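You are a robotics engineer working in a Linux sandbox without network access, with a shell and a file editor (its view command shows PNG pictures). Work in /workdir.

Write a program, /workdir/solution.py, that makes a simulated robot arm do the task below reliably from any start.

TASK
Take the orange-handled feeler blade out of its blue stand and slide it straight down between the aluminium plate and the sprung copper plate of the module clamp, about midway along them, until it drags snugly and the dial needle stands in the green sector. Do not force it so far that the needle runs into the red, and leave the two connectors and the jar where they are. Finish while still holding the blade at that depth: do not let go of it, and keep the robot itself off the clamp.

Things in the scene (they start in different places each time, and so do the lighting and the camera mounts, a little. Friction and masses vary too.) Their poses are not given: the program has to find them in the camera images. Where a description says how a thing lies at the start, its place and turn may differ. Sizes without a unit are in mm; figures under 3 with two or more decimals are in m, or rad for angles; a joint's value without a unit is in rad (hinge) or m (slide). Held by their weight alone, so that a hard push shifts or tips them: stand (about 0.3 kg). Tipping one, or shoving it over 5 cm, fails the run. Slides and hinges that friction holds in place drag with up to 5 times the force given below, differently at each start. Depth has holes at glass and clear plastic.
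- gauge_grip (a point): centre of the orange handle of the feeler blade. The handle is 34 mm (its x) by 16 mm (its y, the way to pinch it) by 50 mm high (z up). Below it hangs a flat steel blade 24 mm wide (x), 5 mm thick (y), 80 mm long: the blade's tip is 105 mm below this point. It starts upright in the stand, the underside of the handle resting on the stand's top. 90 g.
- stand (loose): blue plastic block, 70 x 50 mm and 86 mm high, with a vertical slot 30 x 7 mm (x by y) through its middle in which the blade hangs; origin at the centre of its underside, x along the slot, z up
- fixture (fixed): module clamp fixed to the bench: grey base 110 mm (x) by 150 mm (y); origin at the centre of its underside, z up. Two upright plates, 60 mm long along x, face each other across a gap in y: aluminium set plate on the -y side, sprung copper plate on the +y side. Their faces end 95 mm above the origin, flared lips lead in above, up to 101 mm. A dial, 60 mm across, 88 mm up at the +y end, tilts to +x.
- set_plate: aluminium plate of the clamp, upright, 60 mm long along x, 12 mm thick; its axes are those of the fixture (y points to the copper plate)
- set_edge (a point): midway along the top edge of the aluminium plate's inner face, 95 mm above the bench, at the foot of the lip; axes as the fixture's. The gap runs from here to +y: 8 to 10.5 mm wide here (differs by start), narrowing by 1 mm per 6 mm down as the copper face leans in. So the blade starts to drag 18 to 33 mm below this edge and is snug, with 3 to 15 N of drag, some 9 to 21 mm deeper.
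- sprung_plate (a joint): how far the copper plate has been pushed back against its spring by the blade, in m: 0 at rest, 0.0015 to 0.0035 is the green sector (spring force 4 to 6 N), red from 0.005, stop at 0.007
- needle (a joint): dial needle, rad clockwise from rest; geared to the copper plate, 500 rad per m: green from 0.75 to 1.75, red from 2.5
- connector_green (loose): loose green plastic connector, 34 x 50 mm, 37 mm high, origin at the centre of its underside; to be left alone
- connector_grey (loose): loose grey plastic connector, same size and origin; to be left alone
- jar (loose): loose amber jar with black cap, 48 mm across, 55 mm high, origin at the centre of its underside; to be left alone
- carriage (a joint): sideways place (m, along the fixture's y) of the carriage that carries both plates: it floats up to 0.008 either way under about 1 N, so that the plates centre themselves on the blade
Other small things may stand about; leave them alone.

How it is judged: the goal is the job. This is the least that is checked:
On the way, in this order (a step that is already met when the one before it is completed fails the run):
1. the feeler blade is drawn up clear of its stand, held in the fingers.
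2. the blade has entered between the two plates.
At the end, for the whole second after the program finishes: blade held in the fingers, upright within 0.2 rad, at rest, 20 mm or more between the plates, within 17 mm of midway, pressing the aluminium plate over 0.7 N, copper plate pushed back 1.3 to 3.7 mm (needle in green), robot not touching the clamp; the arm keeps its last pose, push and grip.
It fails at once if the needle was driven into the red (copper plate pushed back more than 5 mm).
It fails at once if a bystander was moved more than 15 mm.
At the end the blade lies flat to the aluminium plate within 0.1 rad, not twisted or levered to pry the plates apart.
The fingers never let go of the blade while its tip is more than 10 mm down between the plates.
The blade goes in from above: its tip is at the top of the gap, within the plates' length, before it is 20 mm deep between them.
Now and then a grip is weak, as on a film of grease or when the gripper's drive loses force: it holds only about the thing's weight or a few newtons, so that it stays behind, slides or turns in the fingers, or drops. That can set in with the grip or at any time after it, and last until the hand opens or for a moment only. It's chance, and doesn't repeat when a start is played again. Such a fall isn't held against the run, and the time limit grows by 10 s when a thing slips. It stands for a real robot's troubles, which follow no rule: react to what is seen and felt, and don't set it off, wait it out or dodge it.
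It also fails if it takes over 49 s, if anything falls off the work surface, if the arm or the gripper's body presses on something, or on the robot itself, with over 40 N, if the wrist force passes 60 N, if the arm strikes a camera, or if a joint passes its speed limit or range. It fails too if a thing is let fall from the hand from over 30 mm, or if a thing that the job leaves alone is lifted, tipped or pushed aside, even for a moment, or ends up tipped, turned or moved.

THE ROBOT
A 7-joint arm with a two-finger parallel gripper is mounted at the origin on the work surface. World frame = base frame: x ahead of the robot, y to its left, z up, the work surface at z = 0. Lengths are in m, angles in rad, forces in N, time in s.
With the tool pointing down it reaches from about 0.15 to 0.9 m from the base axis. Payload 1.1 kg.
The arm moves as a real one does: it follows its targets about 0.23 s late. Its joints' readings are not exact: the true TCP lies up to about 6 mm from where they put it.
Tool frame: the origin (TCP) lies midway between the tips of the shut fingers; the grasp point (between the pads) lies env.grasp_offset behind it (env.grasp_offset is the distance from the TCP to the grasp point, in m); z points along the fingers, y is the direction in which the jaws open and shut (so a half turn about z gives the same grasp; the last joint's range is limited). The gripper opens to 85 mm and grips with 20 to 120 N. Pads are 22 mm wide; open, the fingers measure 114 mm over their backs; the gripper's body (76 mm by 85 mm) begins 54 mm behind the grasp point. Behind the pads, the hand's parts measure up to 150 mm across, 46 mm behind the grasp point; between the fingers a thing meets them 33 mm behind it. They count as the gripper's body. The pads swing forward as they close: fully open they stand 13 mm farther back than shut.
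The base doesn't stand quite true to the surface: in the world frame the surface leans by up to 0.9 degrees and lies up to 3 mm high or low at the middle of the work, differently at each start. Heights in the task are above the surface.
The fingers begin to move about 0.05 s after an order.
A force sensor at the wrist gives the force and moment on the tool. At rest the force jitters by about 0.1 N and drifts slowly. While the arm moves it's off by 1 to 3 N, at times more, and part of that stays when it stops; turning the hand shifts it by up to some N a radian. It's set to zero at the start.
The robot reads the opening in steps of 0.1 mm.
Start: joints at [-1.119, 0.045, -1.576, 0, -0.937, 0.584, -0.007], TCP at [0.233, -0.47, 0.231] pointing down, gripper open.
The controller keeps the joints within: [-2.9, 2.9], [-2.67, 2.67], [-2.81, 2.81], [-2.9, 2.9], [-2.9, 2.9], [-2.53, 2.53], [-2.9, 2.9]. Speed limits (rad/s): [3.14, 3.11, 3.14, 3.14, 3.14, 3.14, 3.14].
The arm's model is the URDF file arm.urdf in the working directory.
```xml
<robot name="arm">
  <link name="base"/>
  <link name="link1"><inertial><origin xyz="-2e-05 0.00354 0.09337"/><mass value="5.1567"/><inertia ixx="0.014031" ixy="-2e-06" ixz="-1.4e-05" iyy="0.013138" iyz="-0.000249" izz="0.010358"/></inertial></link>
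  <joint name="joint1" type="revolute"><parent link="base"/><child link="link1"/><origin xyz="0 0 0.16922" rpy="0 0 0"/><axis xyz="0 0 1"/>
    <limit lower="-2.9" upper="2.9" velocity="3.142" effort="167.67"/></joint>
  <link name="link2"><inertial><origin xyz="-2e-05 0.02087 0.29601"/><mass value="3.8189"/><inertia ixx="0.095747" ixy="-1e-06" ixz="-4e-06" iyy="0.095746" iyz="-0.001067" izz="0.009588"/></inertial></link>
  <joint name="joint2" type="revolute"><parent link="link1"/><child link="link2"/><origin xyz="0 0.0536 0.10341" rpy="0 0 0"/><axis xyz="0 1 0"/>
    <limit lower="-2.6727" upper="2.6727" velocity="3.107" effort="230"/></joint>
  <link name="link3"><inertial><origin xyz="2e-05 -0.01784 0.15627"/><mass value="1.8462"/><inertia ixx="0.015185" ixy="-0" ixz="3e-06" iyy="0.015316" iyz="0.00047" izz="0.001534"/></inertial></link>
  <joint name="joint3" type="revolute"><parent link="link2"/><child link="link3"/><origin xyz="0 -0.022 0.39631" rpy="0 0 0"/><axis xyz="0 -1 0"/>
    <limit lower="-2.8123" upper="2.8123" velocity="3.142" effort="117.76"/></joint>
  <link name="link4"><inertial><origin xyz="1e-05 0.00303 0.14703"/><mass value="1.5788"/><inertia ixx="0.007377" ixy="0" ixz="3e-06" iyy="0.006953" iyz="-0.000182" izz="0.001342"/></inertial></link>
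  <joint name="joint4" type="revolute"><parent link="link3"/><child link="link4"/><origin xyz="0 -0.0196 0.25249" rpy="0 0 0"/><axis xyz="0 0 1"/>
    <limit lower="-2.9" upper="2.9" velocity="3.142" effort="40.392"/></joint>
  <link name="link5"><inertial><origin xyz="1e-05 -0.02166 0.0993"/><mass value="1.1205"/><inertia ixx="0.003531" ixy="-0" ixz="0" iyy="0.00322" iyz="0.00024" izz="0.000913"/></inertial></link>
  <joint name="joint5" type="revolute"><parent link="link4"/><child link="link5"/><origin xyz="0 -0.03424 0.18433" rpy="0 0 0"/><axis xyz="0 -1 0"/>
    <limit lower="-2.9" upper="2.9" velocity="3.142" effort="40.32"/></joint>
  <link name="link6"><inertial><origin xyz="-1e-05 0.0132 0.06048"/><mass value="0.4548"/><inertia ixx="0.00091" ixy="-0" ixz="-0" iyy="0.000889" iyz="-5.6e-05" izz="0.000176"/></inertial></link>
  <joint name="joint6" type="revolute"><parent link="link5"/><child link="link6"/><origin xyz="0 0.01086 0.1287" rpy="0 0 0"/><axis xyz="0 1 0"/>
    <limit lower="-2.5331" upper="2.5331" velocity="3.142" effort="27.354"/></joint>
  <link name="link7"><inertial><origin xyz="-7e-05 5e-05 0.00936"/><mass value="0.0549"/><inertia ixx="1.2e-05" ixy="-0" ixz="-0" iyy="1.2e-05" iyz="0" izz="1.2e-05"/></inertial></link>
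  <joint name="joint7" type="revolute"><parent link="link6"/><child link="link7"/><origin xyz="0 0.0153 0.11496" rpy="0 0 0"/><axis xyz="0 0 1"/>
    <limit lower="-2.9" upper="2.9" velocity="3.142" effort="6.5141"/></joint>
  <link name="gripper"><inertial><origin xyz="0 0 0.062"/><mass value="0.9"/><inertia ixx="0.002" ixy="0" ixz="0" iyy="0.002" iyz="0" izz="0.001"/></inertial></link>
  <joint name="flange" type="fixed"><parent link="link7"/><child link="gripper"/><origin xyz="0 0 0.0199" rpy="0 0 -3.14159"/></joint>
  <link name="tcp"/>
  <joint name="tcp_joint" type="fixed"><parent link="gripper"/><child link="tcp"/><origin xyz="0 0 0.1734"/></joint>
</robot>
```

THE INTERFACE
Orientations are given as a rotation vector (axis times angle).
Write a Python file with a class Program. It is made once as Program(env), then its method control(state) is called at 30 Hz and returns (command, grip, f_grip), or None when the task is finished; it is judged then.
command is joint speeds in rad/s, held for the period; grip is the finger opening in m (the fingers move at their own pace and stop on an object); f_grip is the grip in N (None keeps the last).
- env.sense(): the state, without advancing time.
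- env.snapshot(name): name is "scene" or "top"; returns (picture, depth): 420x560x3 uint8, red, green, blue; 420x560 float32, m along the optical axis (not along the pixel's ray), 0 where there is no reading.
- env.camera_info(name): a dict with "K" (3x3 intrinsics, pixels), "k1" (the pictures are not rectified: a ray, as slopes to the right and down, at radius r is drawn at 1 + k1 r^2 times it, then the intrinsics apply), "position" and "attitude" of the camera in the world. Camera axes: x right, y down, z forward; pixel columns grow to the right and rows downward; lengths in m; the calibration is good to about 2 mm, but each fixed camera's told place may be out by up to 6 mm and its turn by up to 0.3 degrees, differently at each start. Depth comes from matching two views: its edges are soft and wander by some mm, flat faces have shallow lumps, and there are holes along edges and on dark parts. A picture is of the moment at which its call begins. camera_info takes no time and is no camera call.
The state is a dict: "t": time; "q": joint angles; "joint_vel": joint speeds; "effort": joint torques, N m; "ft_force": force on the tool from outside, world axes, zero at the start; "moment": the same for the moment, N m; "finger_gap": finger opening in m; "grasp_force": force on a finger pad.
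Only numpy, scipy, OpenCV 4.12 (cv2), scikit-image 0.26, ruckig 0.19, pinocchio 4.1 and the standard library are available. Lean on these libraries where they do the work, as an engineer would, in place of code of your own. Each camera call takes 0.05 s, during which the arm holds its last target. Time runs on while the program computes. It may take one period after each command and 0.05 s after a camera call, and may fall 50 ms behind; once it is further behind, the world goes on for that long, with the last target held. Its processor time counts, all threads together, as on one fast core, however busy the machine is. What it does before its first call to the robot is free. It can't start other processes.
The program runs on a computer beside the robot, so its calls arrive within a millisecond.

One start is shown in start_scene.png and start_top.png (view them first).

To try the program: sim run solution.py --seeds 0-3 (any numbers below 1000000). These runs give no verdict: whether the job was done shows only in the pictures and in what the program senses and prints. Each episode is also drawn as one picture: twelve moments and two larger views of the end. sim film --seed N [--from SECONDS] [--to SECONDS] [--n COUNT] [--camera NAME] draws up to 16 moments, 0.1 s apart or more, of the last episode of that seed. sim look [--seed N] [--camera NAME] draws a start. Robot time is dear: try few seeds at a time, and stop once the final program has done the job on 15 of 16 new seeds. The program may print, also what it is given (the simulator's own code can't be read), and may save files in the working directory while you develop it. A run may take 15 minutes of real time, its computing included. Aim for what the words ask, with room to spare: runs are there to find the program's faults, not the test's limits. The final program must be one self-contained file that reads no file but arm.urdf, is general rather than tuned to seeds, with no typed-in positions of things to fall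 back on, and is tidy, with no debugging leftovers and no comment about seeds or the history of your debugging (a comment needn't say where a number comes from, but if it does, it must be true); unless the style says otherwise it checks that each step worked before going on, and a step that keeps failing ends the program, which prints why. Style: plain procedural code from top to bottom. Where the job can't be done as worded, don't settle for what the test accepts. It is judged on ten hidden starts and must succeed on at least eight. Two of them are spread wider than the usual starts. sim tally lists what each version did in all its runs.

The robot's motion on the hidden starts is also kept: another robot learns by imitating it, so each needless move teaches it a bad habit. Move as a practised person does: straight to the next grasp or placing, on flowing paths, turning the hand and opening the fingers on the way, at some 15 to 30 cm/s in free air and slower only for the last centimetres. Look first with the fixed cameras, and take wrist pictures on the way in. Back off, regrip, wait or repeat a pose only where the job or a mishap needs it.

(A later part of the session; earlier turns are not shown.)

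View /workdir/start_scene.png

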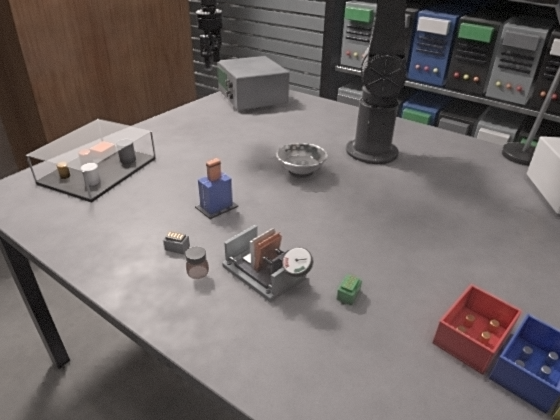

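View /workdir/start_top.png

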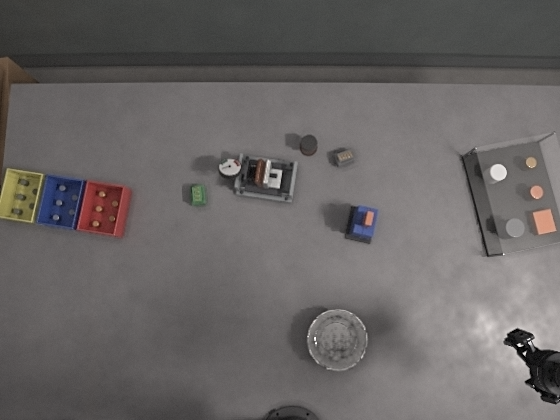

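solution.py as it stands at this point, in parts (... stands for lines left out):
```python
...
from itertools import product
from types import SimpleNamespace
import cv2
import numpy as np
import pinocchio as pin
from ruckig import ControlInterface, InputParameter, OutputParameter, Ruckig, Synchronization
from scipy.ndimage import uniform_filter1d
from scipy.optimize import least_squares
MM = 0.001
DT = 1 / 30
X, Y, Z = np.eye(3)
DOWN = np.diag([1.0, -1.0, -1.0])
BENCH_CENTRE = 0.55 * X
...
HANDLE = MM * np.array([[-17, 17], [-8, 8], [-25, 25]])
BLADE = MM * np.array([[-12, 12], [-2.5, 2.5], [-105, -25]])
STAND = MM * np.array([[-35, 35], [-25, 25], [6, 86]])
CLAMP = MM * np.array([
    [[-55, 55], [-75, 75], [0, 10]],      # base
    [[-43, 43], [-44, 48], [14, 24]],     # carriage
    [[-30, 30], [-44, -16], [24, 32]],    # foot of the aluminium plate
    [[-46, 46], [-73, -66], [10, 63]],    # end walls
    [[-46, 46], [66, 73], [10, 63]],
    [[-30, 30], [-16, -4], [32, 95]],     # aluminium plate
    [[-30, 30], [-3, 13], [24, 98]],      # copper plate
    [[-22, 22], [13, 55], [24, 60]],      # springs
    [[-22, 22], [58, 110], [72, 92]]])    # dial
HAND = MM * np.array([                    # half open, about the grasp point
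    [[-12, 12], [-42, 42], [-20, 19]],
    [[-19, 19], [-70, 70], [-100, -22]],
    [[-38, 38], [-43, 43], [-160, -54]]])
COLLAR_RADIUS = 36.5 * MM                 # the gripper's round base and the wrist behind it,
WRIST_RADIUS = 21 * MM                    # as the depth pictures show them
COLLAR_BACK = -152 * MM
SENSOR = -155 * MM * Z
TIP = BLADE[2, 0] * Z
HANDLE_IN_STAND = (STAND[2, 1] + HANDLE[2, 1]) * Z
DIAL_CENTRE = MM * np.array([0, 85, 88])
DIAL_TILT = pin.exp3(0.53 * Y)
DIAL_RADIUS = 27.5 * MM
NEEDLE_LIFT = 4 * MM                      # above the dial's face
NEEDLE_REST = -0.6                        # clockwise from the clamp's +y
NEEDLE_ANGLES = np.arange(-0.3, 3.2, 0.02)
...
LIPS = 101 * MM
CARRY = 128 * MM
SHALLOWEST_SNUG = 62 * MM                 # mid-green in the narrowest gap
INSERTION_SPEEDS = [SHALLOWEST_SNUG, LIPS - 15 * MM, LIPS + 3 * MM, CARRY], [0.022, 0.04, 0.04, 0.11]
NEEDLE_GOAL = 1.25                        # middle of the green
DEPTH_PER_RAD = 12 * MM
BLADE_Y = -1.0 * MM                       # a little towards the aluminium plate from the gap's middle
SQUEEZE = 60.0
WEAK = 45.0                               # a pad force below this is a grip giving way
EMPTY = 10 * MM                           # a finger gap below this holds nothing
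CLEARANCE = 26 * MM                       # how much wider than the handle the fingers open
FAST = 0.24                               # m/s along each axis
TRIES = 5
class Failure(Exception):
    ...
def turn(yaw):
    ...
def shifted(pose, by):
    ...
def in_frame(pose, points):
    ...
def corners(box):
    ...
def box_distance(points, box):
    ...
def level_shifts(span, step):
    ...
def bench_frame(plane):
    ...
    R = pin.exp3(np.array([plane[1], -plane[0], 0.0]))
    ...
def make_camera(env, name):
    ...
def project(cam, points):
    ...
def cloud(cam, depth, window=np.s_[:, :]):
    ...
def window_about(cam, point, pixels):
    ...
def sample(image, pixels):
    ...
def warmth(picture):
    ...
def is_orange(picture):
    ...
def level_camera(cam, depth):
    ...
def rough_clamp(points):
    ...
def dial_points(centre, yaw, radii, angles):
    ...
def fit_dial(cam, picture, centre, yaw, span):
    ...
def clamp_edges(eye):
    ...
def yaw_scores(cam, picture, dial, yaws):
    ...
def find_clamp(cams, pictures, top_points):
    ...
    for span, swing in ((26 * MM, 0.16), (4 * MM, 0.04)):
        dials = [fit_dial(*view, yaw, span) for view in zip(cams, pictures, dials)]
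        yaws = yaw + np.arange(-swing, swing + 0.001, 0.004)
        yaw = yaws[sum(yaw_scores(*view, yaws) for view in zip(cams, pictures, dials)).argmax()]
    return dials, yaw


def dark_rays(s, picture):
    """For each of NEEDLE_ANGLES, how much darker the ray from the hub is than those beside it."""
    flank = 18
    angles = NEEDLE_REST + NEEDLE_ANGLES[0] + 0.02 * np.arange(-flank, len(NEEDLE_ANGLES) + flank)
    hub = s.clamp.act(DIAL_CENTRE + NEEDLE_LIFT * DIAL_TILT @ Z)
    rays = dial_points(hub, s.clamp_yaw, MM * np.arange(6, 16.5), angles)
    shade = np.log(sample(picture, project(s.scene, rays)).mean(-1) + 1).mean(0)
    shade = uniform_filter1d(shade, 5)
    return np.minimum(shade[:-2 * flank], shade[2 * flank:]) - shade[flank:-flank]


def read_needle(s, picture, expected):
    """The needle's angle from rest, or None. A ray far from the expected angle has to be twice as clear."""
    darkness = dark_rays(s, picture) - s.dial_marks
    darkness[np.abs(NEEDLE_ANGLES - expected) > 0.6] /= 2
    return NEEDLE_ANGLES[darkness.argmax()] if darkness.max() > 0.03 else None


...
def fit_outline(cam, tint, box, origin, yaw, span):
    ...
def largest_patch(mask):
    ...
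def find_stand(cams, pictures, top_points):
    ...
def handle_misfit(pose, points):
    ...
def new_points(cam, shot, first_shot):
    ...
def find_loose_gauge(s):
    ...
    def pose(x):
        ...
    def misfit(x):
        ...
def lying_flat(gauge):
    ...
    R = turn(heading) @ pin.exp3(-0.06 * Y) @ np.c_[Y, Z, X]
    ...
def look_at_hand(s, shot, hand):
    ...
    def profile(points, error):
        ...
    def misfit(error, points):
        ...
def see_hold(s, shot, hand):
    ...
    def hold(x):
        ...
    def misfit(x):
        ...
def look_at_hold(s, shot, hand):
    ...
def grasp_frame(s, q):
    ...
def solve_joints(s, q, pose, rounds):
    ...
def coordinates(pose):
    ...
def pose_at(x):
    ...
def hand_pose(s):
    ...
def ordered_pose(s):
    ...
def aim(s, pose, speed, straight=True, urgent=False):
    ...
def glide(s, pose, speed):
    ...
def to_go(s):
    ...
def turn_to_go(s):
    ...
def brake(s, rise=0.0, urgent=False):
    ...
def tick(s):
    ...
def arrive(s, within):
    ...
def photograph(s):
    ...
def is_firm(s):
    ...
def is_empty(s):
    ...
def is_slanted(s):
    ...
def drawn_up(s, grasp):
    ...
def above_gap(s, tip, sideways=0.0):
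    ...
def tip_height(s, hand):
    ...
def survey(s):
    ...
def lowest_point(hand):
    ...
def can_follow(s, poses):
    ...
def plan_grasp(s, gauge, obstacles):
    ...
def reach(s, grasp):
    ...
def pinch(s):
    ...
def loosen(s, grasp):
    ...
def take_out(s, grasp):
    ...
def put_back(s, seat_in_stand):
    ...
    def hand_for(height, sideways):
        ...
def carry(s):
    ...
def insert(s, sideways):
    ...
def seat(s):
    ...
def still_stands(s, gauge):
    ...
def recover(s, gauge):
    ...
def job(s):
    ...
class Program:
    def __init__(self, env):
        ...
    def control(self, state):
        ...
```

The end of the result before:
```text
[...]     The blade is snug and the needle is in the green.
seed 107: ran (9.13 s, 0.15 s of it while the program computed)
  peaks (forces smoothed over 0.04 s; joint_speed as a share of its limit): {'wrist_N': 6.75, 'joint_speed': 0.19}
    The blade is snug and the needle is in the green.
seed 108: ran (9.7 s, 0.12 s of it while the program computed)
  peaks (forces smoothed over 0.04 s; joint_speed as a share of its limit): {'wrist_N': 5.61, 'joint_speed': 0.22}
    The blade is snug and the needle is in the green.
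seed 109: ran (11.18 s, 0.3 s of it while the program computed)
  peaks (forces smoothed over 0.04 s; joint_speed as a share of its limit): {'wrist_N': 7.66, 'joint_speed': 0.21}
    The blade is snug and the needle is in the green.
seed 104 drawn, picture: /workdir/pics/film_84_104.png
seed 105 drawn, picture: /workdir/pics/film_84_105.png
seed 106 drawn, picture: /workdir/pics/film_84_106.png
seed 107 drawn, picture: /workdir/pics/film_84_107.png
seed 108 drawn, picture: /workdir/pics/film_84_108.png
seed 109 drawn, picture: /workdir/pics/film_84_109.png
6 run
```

```bash
cd /workdir && sim run solution.py --seeds 110-115 | grep -v printed
```

```text
seed 110: ran (9.62 s, 0.16 s of it while the program computed)
  peaks (forces smoothed over 0.04 s; joint_speed as a share of its limit): {'wrist_N': 4.42, 'joint_speed': 0.2}
    The blade is snug and the needle is in the green.
seed 111: ran (8.82 s, 0.16 s of it while the program computed)
  peaks (forces smoothed over 0.04 s; joint_speed as a share of its limit): {'wrist_N': 6.5, 'joint_speed': 0.23}
    The blade is snug and the needle is in the green.
seed 112: ran (18.28 s, 0.17 s of it while the program computed)
  peaks (forces smoothed over 0.04 s; joint_speed as a share of its limit): {'wrist_N': 6.24, 'joint_speed': 0.25}
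    Stopping: the needle does not settle in the green.
seed 113: ran (9.09 s, 0.16 s of it while the program computed)
  peaks (forces smoothed over 0.04 s; joint_speed as a share of its limit): {'wrist_N': 6.9, 'joint_speed': 0.2}
    The blade is snug and the needle is in the green.
seed 114: ran (11.72 s, 0.17 s of it while the program computed)
  peaks (forces smoothed over 0.04 s; joint_speed as a share of its limit): {'wrist_N': 5.5, 'joint_speed': 0.2}
    The blade is snug and the needle is in the green.
seed 115: ran (9.96 s, 0.12 s of it while the program computed)
  peaks (forces smoothed over 0.04 s; joint_speed as a share of its limit): {'wrist_N': 4.87, 'joint_speed': 0.27}
    The blade is snug and the needle is in the green.
seed 110 drawn, picture: /workdir/pics/film_90_110.png
seed 111 drawn, picture: /workdir/pics/film_90_111.png
seed 112 drawn, picture: /workdir/pics/film_90_112.png
seed 113 drawn, picture: /workdir/pics/film_90_113.png
seed 114 drawn, picture: /workdir/pics/film_90_114.png
seed 115 drawn, picture: /workdir/pics/film_90_115.png
6 run
```

View /workdir/pics/film_90_112.png

```bash
cd /workdir && cat solution.py wrap.py > dev.py; sim run dev.py --seeds 112 | grep -v -e drawn -e printed
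```

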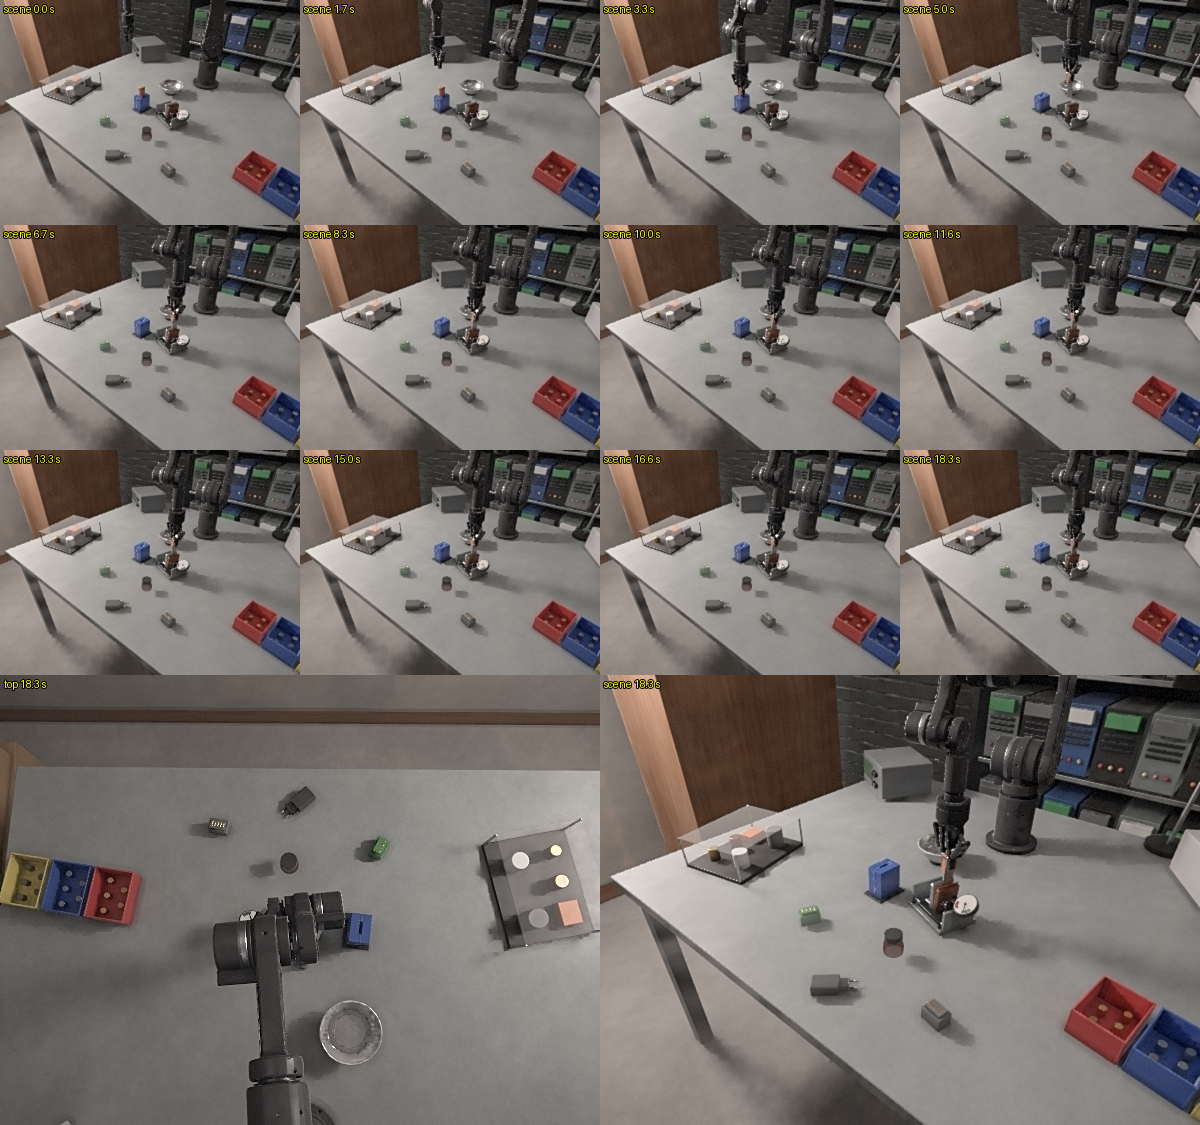

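```text
seed 112: stopped at 16.09 s: the program stopped with an error, or used up its computing time (16.09 s, 0.11 s of it while the program computed)
  peaks (forces smoothed over 0.04 s; joint_speed as a share of its limit): {'wrist_N': 5.41, 'joint_speed': 0.25}
    Traceback (most recent call last):
      File "/workdir/dev.py", line 954, in control
        _pk.dump(dict(log=self.log,shots=self.shots+[('scene',st['t'],s.env.snapshot('scene'))],info={n:s.env.camera_info(n) for n in('top','scene')},clamp=s.clamp.homogeneous if hasattr(s,'clamp') else None),open('data/run_%s.pkl'%key,'wb'))
        ~~~~~~~~^^^^^^^^^^^^^^^^^^^^^^^^^^^^^^^^^^^^^^^^^^^^^^^^^^^^^^^^^^^^^^^^^^^^^^^^^^^^^^^^^^^^^^^^^^^^^^^^^^^^^^^^^^^^^^^^^^^^^^^^^^^^^^^^^^^^^^^^^^^^^^^^^^^^^^^^^^^^^^^^^^^^^^^^^^^^^^^^^^^^^^^^^^^^^^^^^^^^^^^^^^^^^^^^^^^^^^^^^^^^^^^^^^
    OSError: [Errno 27] File too large
    The blade is snug and the needle is in the green.
    361896 
      0.0 reach 1.7:hand[-2.9  0.2  6.5] 
      2.8 take_out/pinch 3.1:WEAK4 3.1:end60 
      3.1 take_out 3.8:hold[-6.7  0.   0.7]/0.03 
      3.8 carry 4.7:hand[ 0.4 -1.7  2.6] 4.7:hold[-8.5  0.  -4.8]/0.04 
      4.9 insert 6.0:-0.12@85 6.2:0.08@77 6.5:0.16@71 6.7:0.42@65 7.0:0.48@61 7.2:3.04@57 7.5:3.04@53 7.7:2.98@53 8.0:3.04@56 8.2:0.50@63 8.5:0.36@68 8.7:0.30@68 9.0:0.36@66 9.2:0.48@59 9.5:3.04@56 9.7:3.04@52 10.0:3.04@52 10.2:None@53 10.5:0.70@60 10.7:0.38@66 11.0:0.36@66 11.2:0.44@64 11.5:3.04@58 11.7:3.04@55 12.0:3.04@55 12.2:0.68@59 12.5:0.40@65 12.7:0.36@66 13.0:0.42@64 13.2:3.04@58 13.5:3.04@55 13.7:2.98@55 14.0:0.70@59 14.2:0.40@65 14.5:0.36@66 14.7:0.40@64 15.0:0.70@58 15.2:0.98@54 15.5:1.32@52 15.7:1.32@51 16.0:1.38@51 
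      16.0 
      END tip [ 0.8 -3.1 50.8] F [0.5 0.1 4.4] side -0.7 [-3.0 2.7] Mz 0.12 My -0.22 lip Fz 1.3 y [ 0.6 -1.1] grip 59 tcpz 140
1 run
```

```bash
cd /workdir && ls -la data | tail -100 | awk '{print $5,$9}' | tr '\n' ' '; ls v*.py; cat v14.py v20.py; grep -l needle v*.py
```

```text
  4096 . 4096 .. 6587203 cap_1799221059791532848.pkl 6587203 cap_1799221060380268639.pkl 6587203 cap_1799221078392669869.pkl 6587203 cap_1799221078407995329.pkl 6587203 cap_1799221078436061596.pkl 6587203 cap_1799221078481068578.pkl 6587203 cap_1799221085804496309.pkl 6587203 cap_1799221085885153058.pkl 6587203 cap_1799221085911099392.pkl 6587203 cap_1799221086004519903.pkl 6587203 cap_1799221092693461294.pkl 6587203 cap_1799221092918832151.pkl 6587203 cap_1799221092934252083.pkl 6587203 cap_1799221092945919744.pkl 6587203 cap_1799221099138416509.pkl 6587203 cap_1799221099438227214.pkl 6587203 cap_1799221099543944162.pkl 6587203 cap_1799221099561959137.pkl 67108864 run_361896.pkl 63153974 run_362238.pkl 33474740 run_364308.pkl 30072692 run_366957.pkl 28270899 run_368078.pkl 43378150 run_369467.pkl 33206492 run_375057.pkl 23327519 run_377213.pkl 31620640 run_379556.pkl 23274732 run_380164.pkl 25170823 run_380833.pkl 24961944 run_380939.pkl 23274753 run_383246.pkl 28456009 run_384138.pkl 35241061 run_384437.pkl 35178267 run_384464.pkl 21634196 run_385229.pkl 21657965 run_386289.pkl 15145028 run_386881.pkl 28253037 run_388295.pkl 13353889 run_388297.pkl 24964971 run_389387.pkl 23298570 run_390363.pkl 24919283 run_390546.pkl 21611379 run_390893.pkl 26842613 run_394848.pkl 25340869 run_397785.pkl 28459913 run_398601.pkl 30013792 run_399475.pkl 28218346 run_404278.pkl 23303543 run_406520.pkl 26581738 run_408660.pkl 30090587 run_409949.pkl 26778632 run_410540.pkl 36726027 run_411360.pkl 36768116 run_411771.pkl 26834203 run_413811.pkl 26682014 run_415382.pkl 43101570 run_417304.pkl 21846532 tr_357280.pkl 21824422 tr_375057.pkl 21851691 tr_377213.pkl 21825896 tr_379353.pkl 21873810 tr_381068.pkl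 21819263 tr_384437.pkl 21808945 tr_386881.pkl 21825896 tr_419351.pkl 23283212 trial_0.pkl 33274518 trial_1.pkl v10.py
v11.py
v12.py
v13.py
v14.py
v15.py
v16.py
v17.py
v18.py
v19.py
v2.py
v20.py
v21.py
v22.py
v23.py
v24.py
v24b.py
v3.py
v4.py
v5.py
v6.py
v7.py
v8.py
v9.py
view.py
import solution as S, numpy as np, pickle, glob, lib, time, cv2
from solution import *
np.set_printoptions(precision=1,suppress=True,linewidth=220);cv2.setNumThreads(1)
def mk(info,shots,q):
    env=SimpleNamespace(camera_info=lambda n:info[n],snapshot=lambda n:shots[n],grasp_offset=.0187)
    s=Program(env).s;s.q=q;g=survey(s);return s,g
if __name__=='__main__':
  for i in range(0):
    d=lib.load(i);t=time.process_time();s,g=mk({n:d[n+'_info'] for n in('top','scene')},{n:d[n][0] for n in('top','scene')},d['st']['q']);t=time.process_time()-t
    pic=d['scene'][0][0];yaw=pin.log3(g.rotation)[2];sc,h=fit_outline(s.scene,warmth(pic),HANDLE,g.translation,yaw,.008)
    P=cloud(s.top,d['top'][0][1]);b=P[(warmth(d['top'][0][0])<-20)&(abs(P[...,2]-.086)<.008)&(np.linalg.norm(P[...,:2]-g.translation[:2],axis=-1)<.055)]
    box=cv2.boxPoints(cv2.minAreaRect(b[:,:2].astype(np.float32)*1000));e=max(box[1]-box[0],box[2]-box[1],key=np.linalg.norm)
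    print(i,g.translation*1000,'yaw %.3f d %.3f'%(yaw,np.arctan(e[1]/e[0])-yaw),'handle-stand',(h-g.translation)*1000,'%.2f'%sc,'off',s.offset*1000,'needle %.2f'%read_needle(s,pic),'t %.2f'%t)
  for f in sorted(glob.glob('data/tr_*')):
    d=pickle.load(open(f,'rb'));s,g=mk(d['info'],dict(zip(('top','scene'),d['snaps']['start'])),d['log'][0]['q'])
    s.state=d['snaps']['around']['st'];look_at_hand(s,d['snaps']['around']['scene'],hand_pose(s));s.state=d['snaps']['shut']['st'];h0=hand_pose(s).actInv(g);h0=pin.SE3(DOWN,h0.translation*[1,0,1]);print(f,h0.translation*1000)
    for k in('lifted','hover0','hover','hover2'):
        s.state=d['snaps'][k]['st'];s.hold=h0;s.last_fit=None;sh=d['snaps'][k]['scene'];t=time.process_time();r=h0.actInv(see_hold(s,sh,look_at_hand(s,sh,hand_pose(s))));print('    ',k,r.translation*1000,(r.act(TIP)-TIP)*1000,'%.3f'%pin.log3(r.rotation)[1],'%.3f'%(time.process_time()-t))
    print('    ',[read_needle(s,d['snaps'][k]['scene'][0]) for k in('hover','d0.085','d0.070','d0.060')])
from v14 import *
import sys
rows=[]
for a in sys.argv[1:]:
    k,*ts=a.split(',');d=pickle.load(open('data/run_%s.pkl'%k,'rb'));sh=[x for x in d['shots'] if x[0]=='scene'];info=d['info']['scene'];row=[]
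    for t in ts:
        n,tt,r=min(sh,key=lambda x:abs(x[1]-float(t)));u,v=lib.proj(d['clamp'][:3,3]+[0,0,.12],info).astype(int)-[45,55]
        z=cv2.resize(((r[0][v:v+110,u:u+90,::-1]/255)**.7*255).astype(np.uint8),None,fx=3.5,fy=3.5,interpolation=cv2.INTER_CUBIC);cv2.putText(z,'%.1f'%tt,(5,20),0,.7,(0,255,255),2);row.append(z)
    rows.append(np.hstack(row))
cv2.imwrite('t.png',np.vstack(rows))
v13.py
v14.py
```

```bash
cd /workdir && cat > cam.py <<'E'
import pickle
class Program:
    def __init__(self,env): pickle.dump({n:env.camera_info(n) for n in('top','scene')},open('data/info112.pkl','wb'))
    def control(self,st): return None
E
sim run cam.py --seeds 112 | head -1
cat > fixp.py <<'E'
import pickle,numpy as np
from v14 import *
u=pickle._Unpickler(open('data/run_361896.pkl','rb'))
try: u.load()
except Exception as e: print(repr(e)[:80])
st=[x for m in u.metastack for x in m]+list(u.stack)
shots=[x for x in st if isinstance(x,tuple) and len(x)==3 and isinstance(x[0],str) and x[0] in('top','scene')]
log=[x for x in st if isinstance(x,list) and x and isinstance(x[0],dict)][0]
info=pickle.load(open('data/info112.pkl','rb'))
s,g=mk(info,{n:r for n,t,r in shots[:2]},log[0]['q'])
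print(len(shots),len(log),s.clamp_yaw,s.clamp.translation*1000)
pickle.dump(dict(log=log,shots=shots,info=info,clamp=s.clamp.homogeneous),open('data/fix.pkl','wb'))
E
python3 fixp.py && mv data/fix.pkl data/run_361896.pkl
cat > v25.py <<'E'
from v14 import *
import sys
d=pickle.load(open('data/run_%s.pkl'%sys.argv[1],'rb'));s,g=mk(d['info'],{n:r for n,t,r in d['shots'][:2]},d['log'][0]['q'])
rows=[[],[],[]]
for t in sys.argv[2:]:
    n,tt,r=min([x for x in d['shots'] if x[0]=='scene'],key=lambda x:abs(x[1]-float(t)));pic=r[0]
    hub=s.clamp.act(DIAL_CENTRE+NEEDLE_LIFT*DIAL_TILT@Z);u,v=project(s.scene,hub);o=np.array([int(u)-16,int(v)-16])
    z=cv2.resize(pic[o[1]:o[1]+32,o[0]:o[0]+32,::-1],None,fx=8,fy=8,interpolation=cv2.INTER_CUBIC);z0=z.copy()
    for p in project(s.scene,dial_points(hub,s.clamp_yaw,MM*np.array([0,6,16]),NEEDLE_REST+np.array([0,.75,1.25,1.75,2.5,3.04]))).reshape(-1,2): cv2.circle(z,tuple(((p-o+.5)*8).astype(int).tolist()),2,(255,0,0),-1)
    cv2.putText(z,'%.1f'%tt,(5,20),0,.7,(0,255,255),2);rows[0].append(z0);rows[1].append(z)
    k=dark_rays(s,pic);im=np.full((256,256,3),255,np.uint8)
    for a in(0,1,2,3): cv2.line(im,(int((a+.3)*73),0),(int((a+.3)*73),255),(200,200,200))
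    for a in(0,.1): cv2.line(im,(0,int(170-a*500)),(255,int(170-a*500)),(200,200,200))
    cv2.polylines(im,[np.c_[(NEEDLE_ANGLES+.3)*73,170-500*k].astype(np.int32)],False,(0,0,0));rows[2].append(im)
cv2.imwrite('t.png',np.vstack([np.hstack(r) for r in rows]))
E
python3 v25.py 361896 4.7 6.5 7.0 7.2 7.5 9.7
```

View /workdir/t.png

```text
seed 112: ran (1.3 s)
EOFError()
40 410 -0.4570658503988659 [483.6  48.8   0. ]
```

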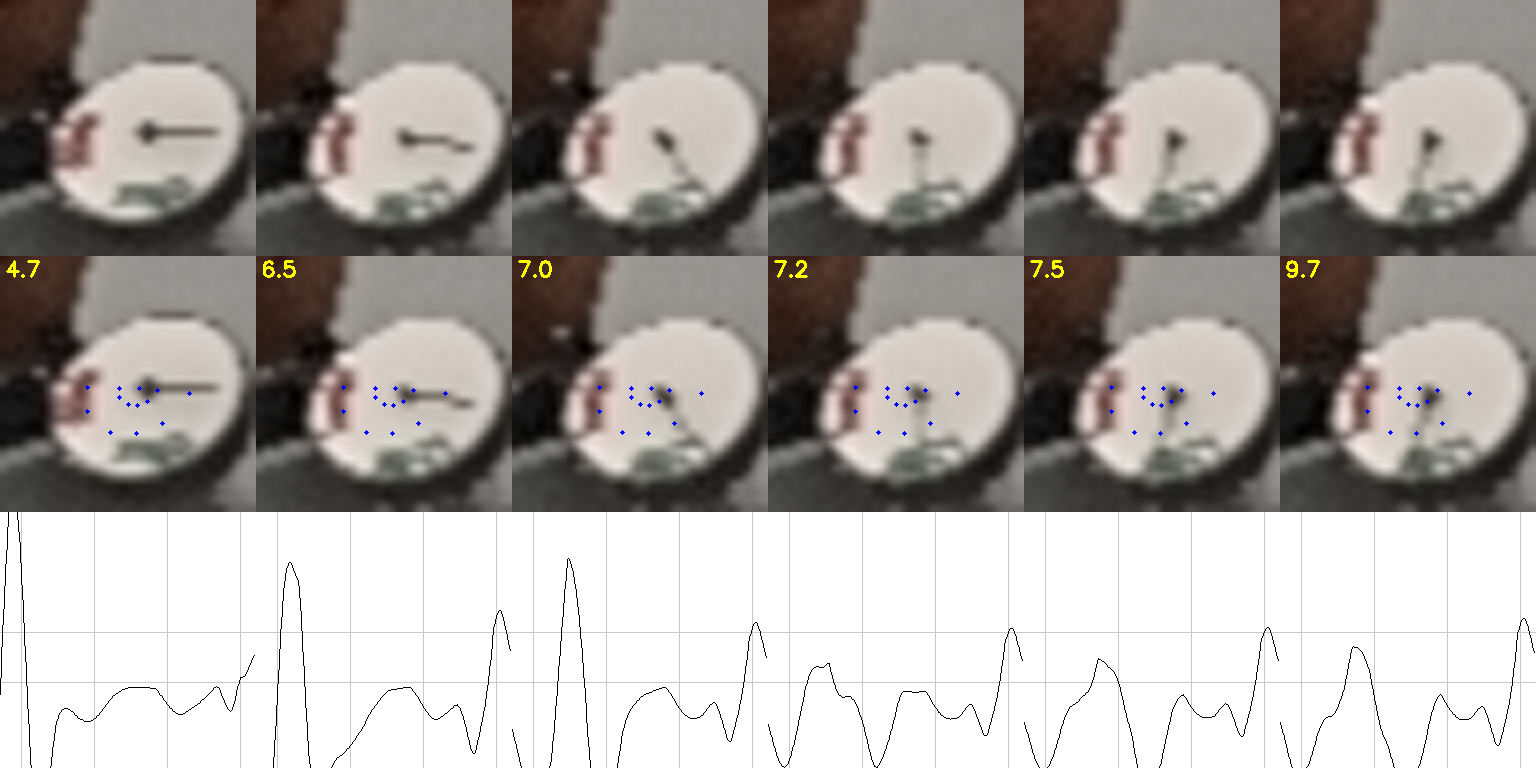

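```bash
cd /workdir && cat > v26.py <<'E'
from v14 import *
out=[]
for f in sorted(glob.glob('data/run_*.pkl')):
    try: d=pickle.load(open(f,'rb'))
    except Exception as e: print(f,'bad');continue
    try: s,g=mk(d['info'],{n:r for n,t,r in d['shots'][:2]},d['log'][0]['q'])
    except Exception as e: print(f,e);continue
    L=d['log'];T=np.array([l['t'] for l in L]);fr=[]
    for i,(n,t,r) in enumerate(d['shots']):
        if n!='scene': continue
        l=L[np.abs(T-t).argmin()];tip=(l['T']@l['hold']@np.r_[TIP,1])[2]
        if i==1 or l['ph'] in('insert','carry') or i==len(d['shots'])-1: fr.append((t,'start' if i==1 else l['ph'],tip,r[0]))
    out.append(dict(key=f[9:-4],scene=SimpleNamespace(K=s.scene.K,k1=s.scene.k1,eye=s.scene.eye,R=s.scene.R),clamp=s.clamp.homogeneous,yaw=s.clamp_yaw,fr=fr))
import zlib
for o in out:  # keep only the dial's surroundings
    u,v=project(o['scene'],pin.SE3(o['clamp']).act(DIAL_CENTRE)).astype(int)-40
    o['scene'].K=o['scene'].K.copy();o['scene'].K[:2,2]-=[u,v];o['fr']=[(t,p,z,im[v:v+80,u:u+80].copy()) for t,p,z,im in o['fr']]
pickle.dump(out,open('dials.pkl','wb'));print(len(out),sum(len(o['fr']) for o in out))
tiles=[]
for o in out:
    hub=pin.SE3(o['clamp']).act(DIAL_CENTRE+NEEDLE_LIFT*DIAL_TILT@Z);p=project(o['scene'],hub);row=[]
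    for fr in(o['fr'][0],o['fr'][-1]):
        z=cv2.resize(fr[3][24:56,24:56,::-1],None,fx=5,fy=5,interpolation=cv2.INTER_CUBIC);cv2.circle(z,tuple(((p-24+.5)*5).astype(int).tolist()),2,(255,0,0),-1);row.append(z)
    z=np.hstack(row);cv2.putText(z,o['key'],(2,12),0,.45,(0,255,255),1);tiles.append(z)
while len(tiles)%5: tiles.append(0*tiles[0])
cv2.imwrite('t.png',np.vstack([np.hstack(tiles[i:i+5]) for i in range(0,len(tiles),5)]))
E
python3 v26.py
```

View /workdir/t.png

```text
39 533
```

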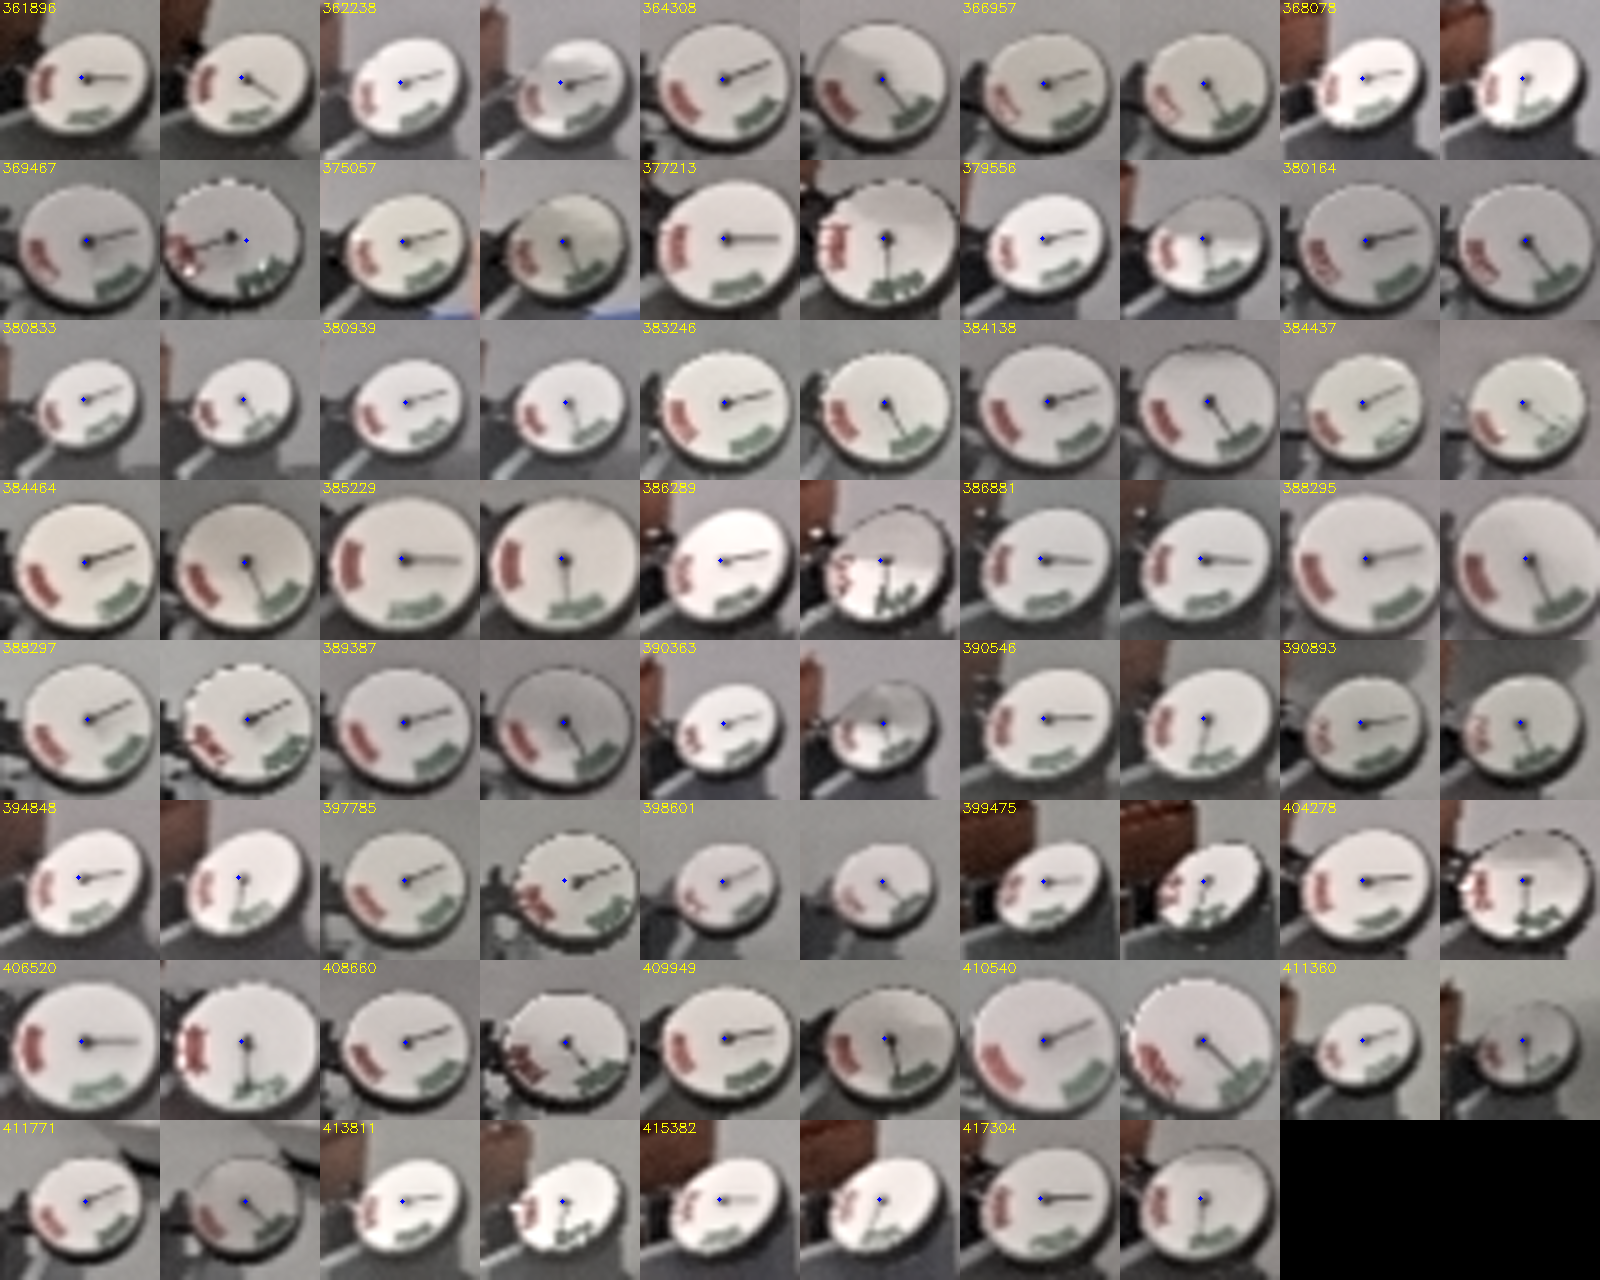

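```bash
cd /workdir && cp solution.py solution_v78.py && python3 - <<'E'
exec(open('ed.py').read())
between("def dark_rays(","def read_needle",'''def find_hub(s, shade):
    """The dark spot on which the needle turns. The dial rides on the carriage, so it shifts along y."""
    ring = dial_points(0, s.clamp_yaw, 6 * MM, np.linspace(0, 2 * np.pi, 16, endpoint=False))
    shifts = corners(MM * np.array([np.arange(-3, 3.1, 0.5), np.arange(-10, 10.1, 0.5), [0]], dtype=object))
    spots = s.clamp.act(DIAL_CENTRE + NEEDLE_LIFT * DIAL_TILT @ Z) + shifts.astype(float) @ s.clamp.rotation.T
    smooth = cv2.GaussianBlur(shade, (0, 0), 0.6)
    around = np.median(sample(smooth, project(s.scene, spots[:, None] + ring)), axis=1)
    return spots[(around - sample(smooth, project(s.scene, spots[None]))[0]).argmax()]


def dark_rays(s, picture):
    """For each of NEEDLE_ANGLES, how much darker the ray from the hub is than those beside it."""
    flank = 18
    angles = NEEDLE_REST + NEEDLE_ANGLES[0] + 0.02 * np.arange(-flank, len(NEEDLE_ANGLES) + flank)
    shade = np.log(picture.mean(-1, dtype=np.float32) + 1)
    rays = dial_points(find_hub(s, shade), s.clamp_yaw, MM * np.arange(6, 16.5), angles)
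    shade = uniform_filter1d(sample(shade, project(s.scene, rays)).mean(0), 5)
    return np.minimum(shade[:-2 * flank], shade[2 * flank:]) - shade[flank:-flank]


''')
rep("""    shifts = corners(MM * np.array([np.arange(-3, 3.1, 0.5), np.arange(-10, 10.1, 0.5), [0]], dtype=object))
    spots = s.clamp.act(DIAL_CENTRE + NEEDLE_LIFT * DIAL_TILT @ Z) + shifts.astype(float) @ s.clamp.rotation.T
""","""    shifts = MM * corners([np.arange(-3, 3.1, 0.5), np.arange(-10, 10.1, 0.5), 0.0])
    spots = s.clamp.act(DIAL_CENTRE + NEEDLE_LIFT * DIAL_TILT @ Z) + shifts @ s.clamp.rotation.T
""")
save()
E
cat > v27.py <<'E'
from v14 import *
import solution_v78 as O,sys
D=pickle.load(open('dials.pkl','rb'));tiles=[];stat={'new':[],'old':[]};rest={'new':[],'old':[]};H=[];marg={'new':[],'old':[]}
for o in D:
    s=SimpleNamespace(scene=o['scene'],clamp=pin.SE3(o['clamp']),clamp_yaw=o['yaw']);im=np.full((160,200,3),255,np.uint8)
    sh=lambda p:np.log(p.mean(-1,dtype=np.float32)+1)
    H.append(np.r_[o['yaw'],(s.clamp.actInv(find_hub(s,sh(o['fr'][0][3])))-DIAL_CENTRE-NEEDLE_LIFT*DIAL_TILT@Z)[:2]*1000])
    for name,M,col in(('old',O,(0,0,255)),('new',S,(0,120,0))):
        pts=[]
        for t,ph,tip,p in o['fr']:
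            k=M.dark_rays(s,p);a=NEEDLE_ANGLES[k.argmax()]
            if ph=='start': rest[name].append(a)
            if ph=='insert':
                pts.append((tip*1000,a));marg[name].append((k.max(),k[abs(NEEDLE_ANGLES-a)>.5].max(),o['key'],t,a))
                cv2.circle(im,(int((100-tip*1000)*3.3),int(145-a*44)),3 if name=='old' else 2,col,1 if name=='old' else -1)
        pts=np.array(pts).reshape(-1,2);m=pts[pts[:,1]>.25]
        if len(m)>3: r=m[:,1]+m[:,0]/12;stat[name]+=list(r-np.median(r))
    for a in(0,.75,1.75): cv2.line(im,(0,int(145-a*44)),(200,int(145-a*44)),(200,200,200))
    cv2.putText(im,o['key'],(2,12),0,.45,(0,0,0),1);cv2.rectangle(im,(0,0),(199,159),(0,0,0));tiles.append(im)
np.set_printoptions(precision=3)
for n in stat:
    r=np.abs(stat[n]);m=np.array([x[:2] for x in marg[n]]);print(n,'resid pct',np.percentile(r,[50,90,97]),(r>.4).sum(),'rest',np.mean(rest[n]),np.std(rest[n]),'peak',np.percentile(m[:,0],[0,2,10,50]),'2nd',np.percentile(m[:,1],[50,90,98,100]))
print(sorted(marg['new'],key=lambda x:x[0]-x[1])[:8])
H=np.array(H);print('hub',H.mean(0),H.std(0),np.polyfit(H[:,0],H[:,1:],1))
while len(tiles)%8: tiles.append(0*tiles[0])
cv2.imwrite('t.png',np.vstack([np.hstack(tiles[i:i+8]) for i in range(0,len(tiles),8)]))
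E
python3 v27.py
```

View /workdir/t.png

```text
new resid pct [0.028 0.395 1.919] 20 rest -0.061025641025640794 0.05001511934456049 peak [0.076 0.098 0.126 0.222] 2nd [0.003 0.016 0.029 0.062]
old resid pct [0.065 1.538 1.917] 41 rest 0.030769230769231066 0.054508743847373205 peak [0.043 0.072 0.11  0.221] 2nd [0.017 0.067 0.124 0.143]
[(np.float32(0.12573862), np.float32(0.06040907), '399475', 13.0083, np.float64(1.3200000000000014)), (np.float32(0.123966694), np.float32(0.05606222), '411360', 17.475, np.float64(1.2600000000000013)), (np.float32(0.0808506), np.float32(0.010886669), '384437', 23.075, np.float64(1.2000000000000013)), (np.float32(0.079461575), np.float32(0.007899284), '384437', 22.825, np.float64(1.1400000000000012)), (np.float32(0.0758338), np.float32(0.0035586357), '390363', 8.5333, np.float64(1.1200000000000012)), (np.float32(0.10782051), np.float32(0.028312683), '361896', 9.7417, np.float64(1.3400000000000014)), (np.float32(0.08785534), np.float32(0.0063271523), '368078', 9.7333, np.float64(1.4600000000000015)), (np.float32(0.09082556), np.float32(0.00911808), '368078', 9.2333, np.float64(0.9400000000000011))]
hub [-0.014 -0.487  1.731] [0.253 1.293 0.767] [[ 3.509 -0.626]
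 [-0.437  1.722]]
```

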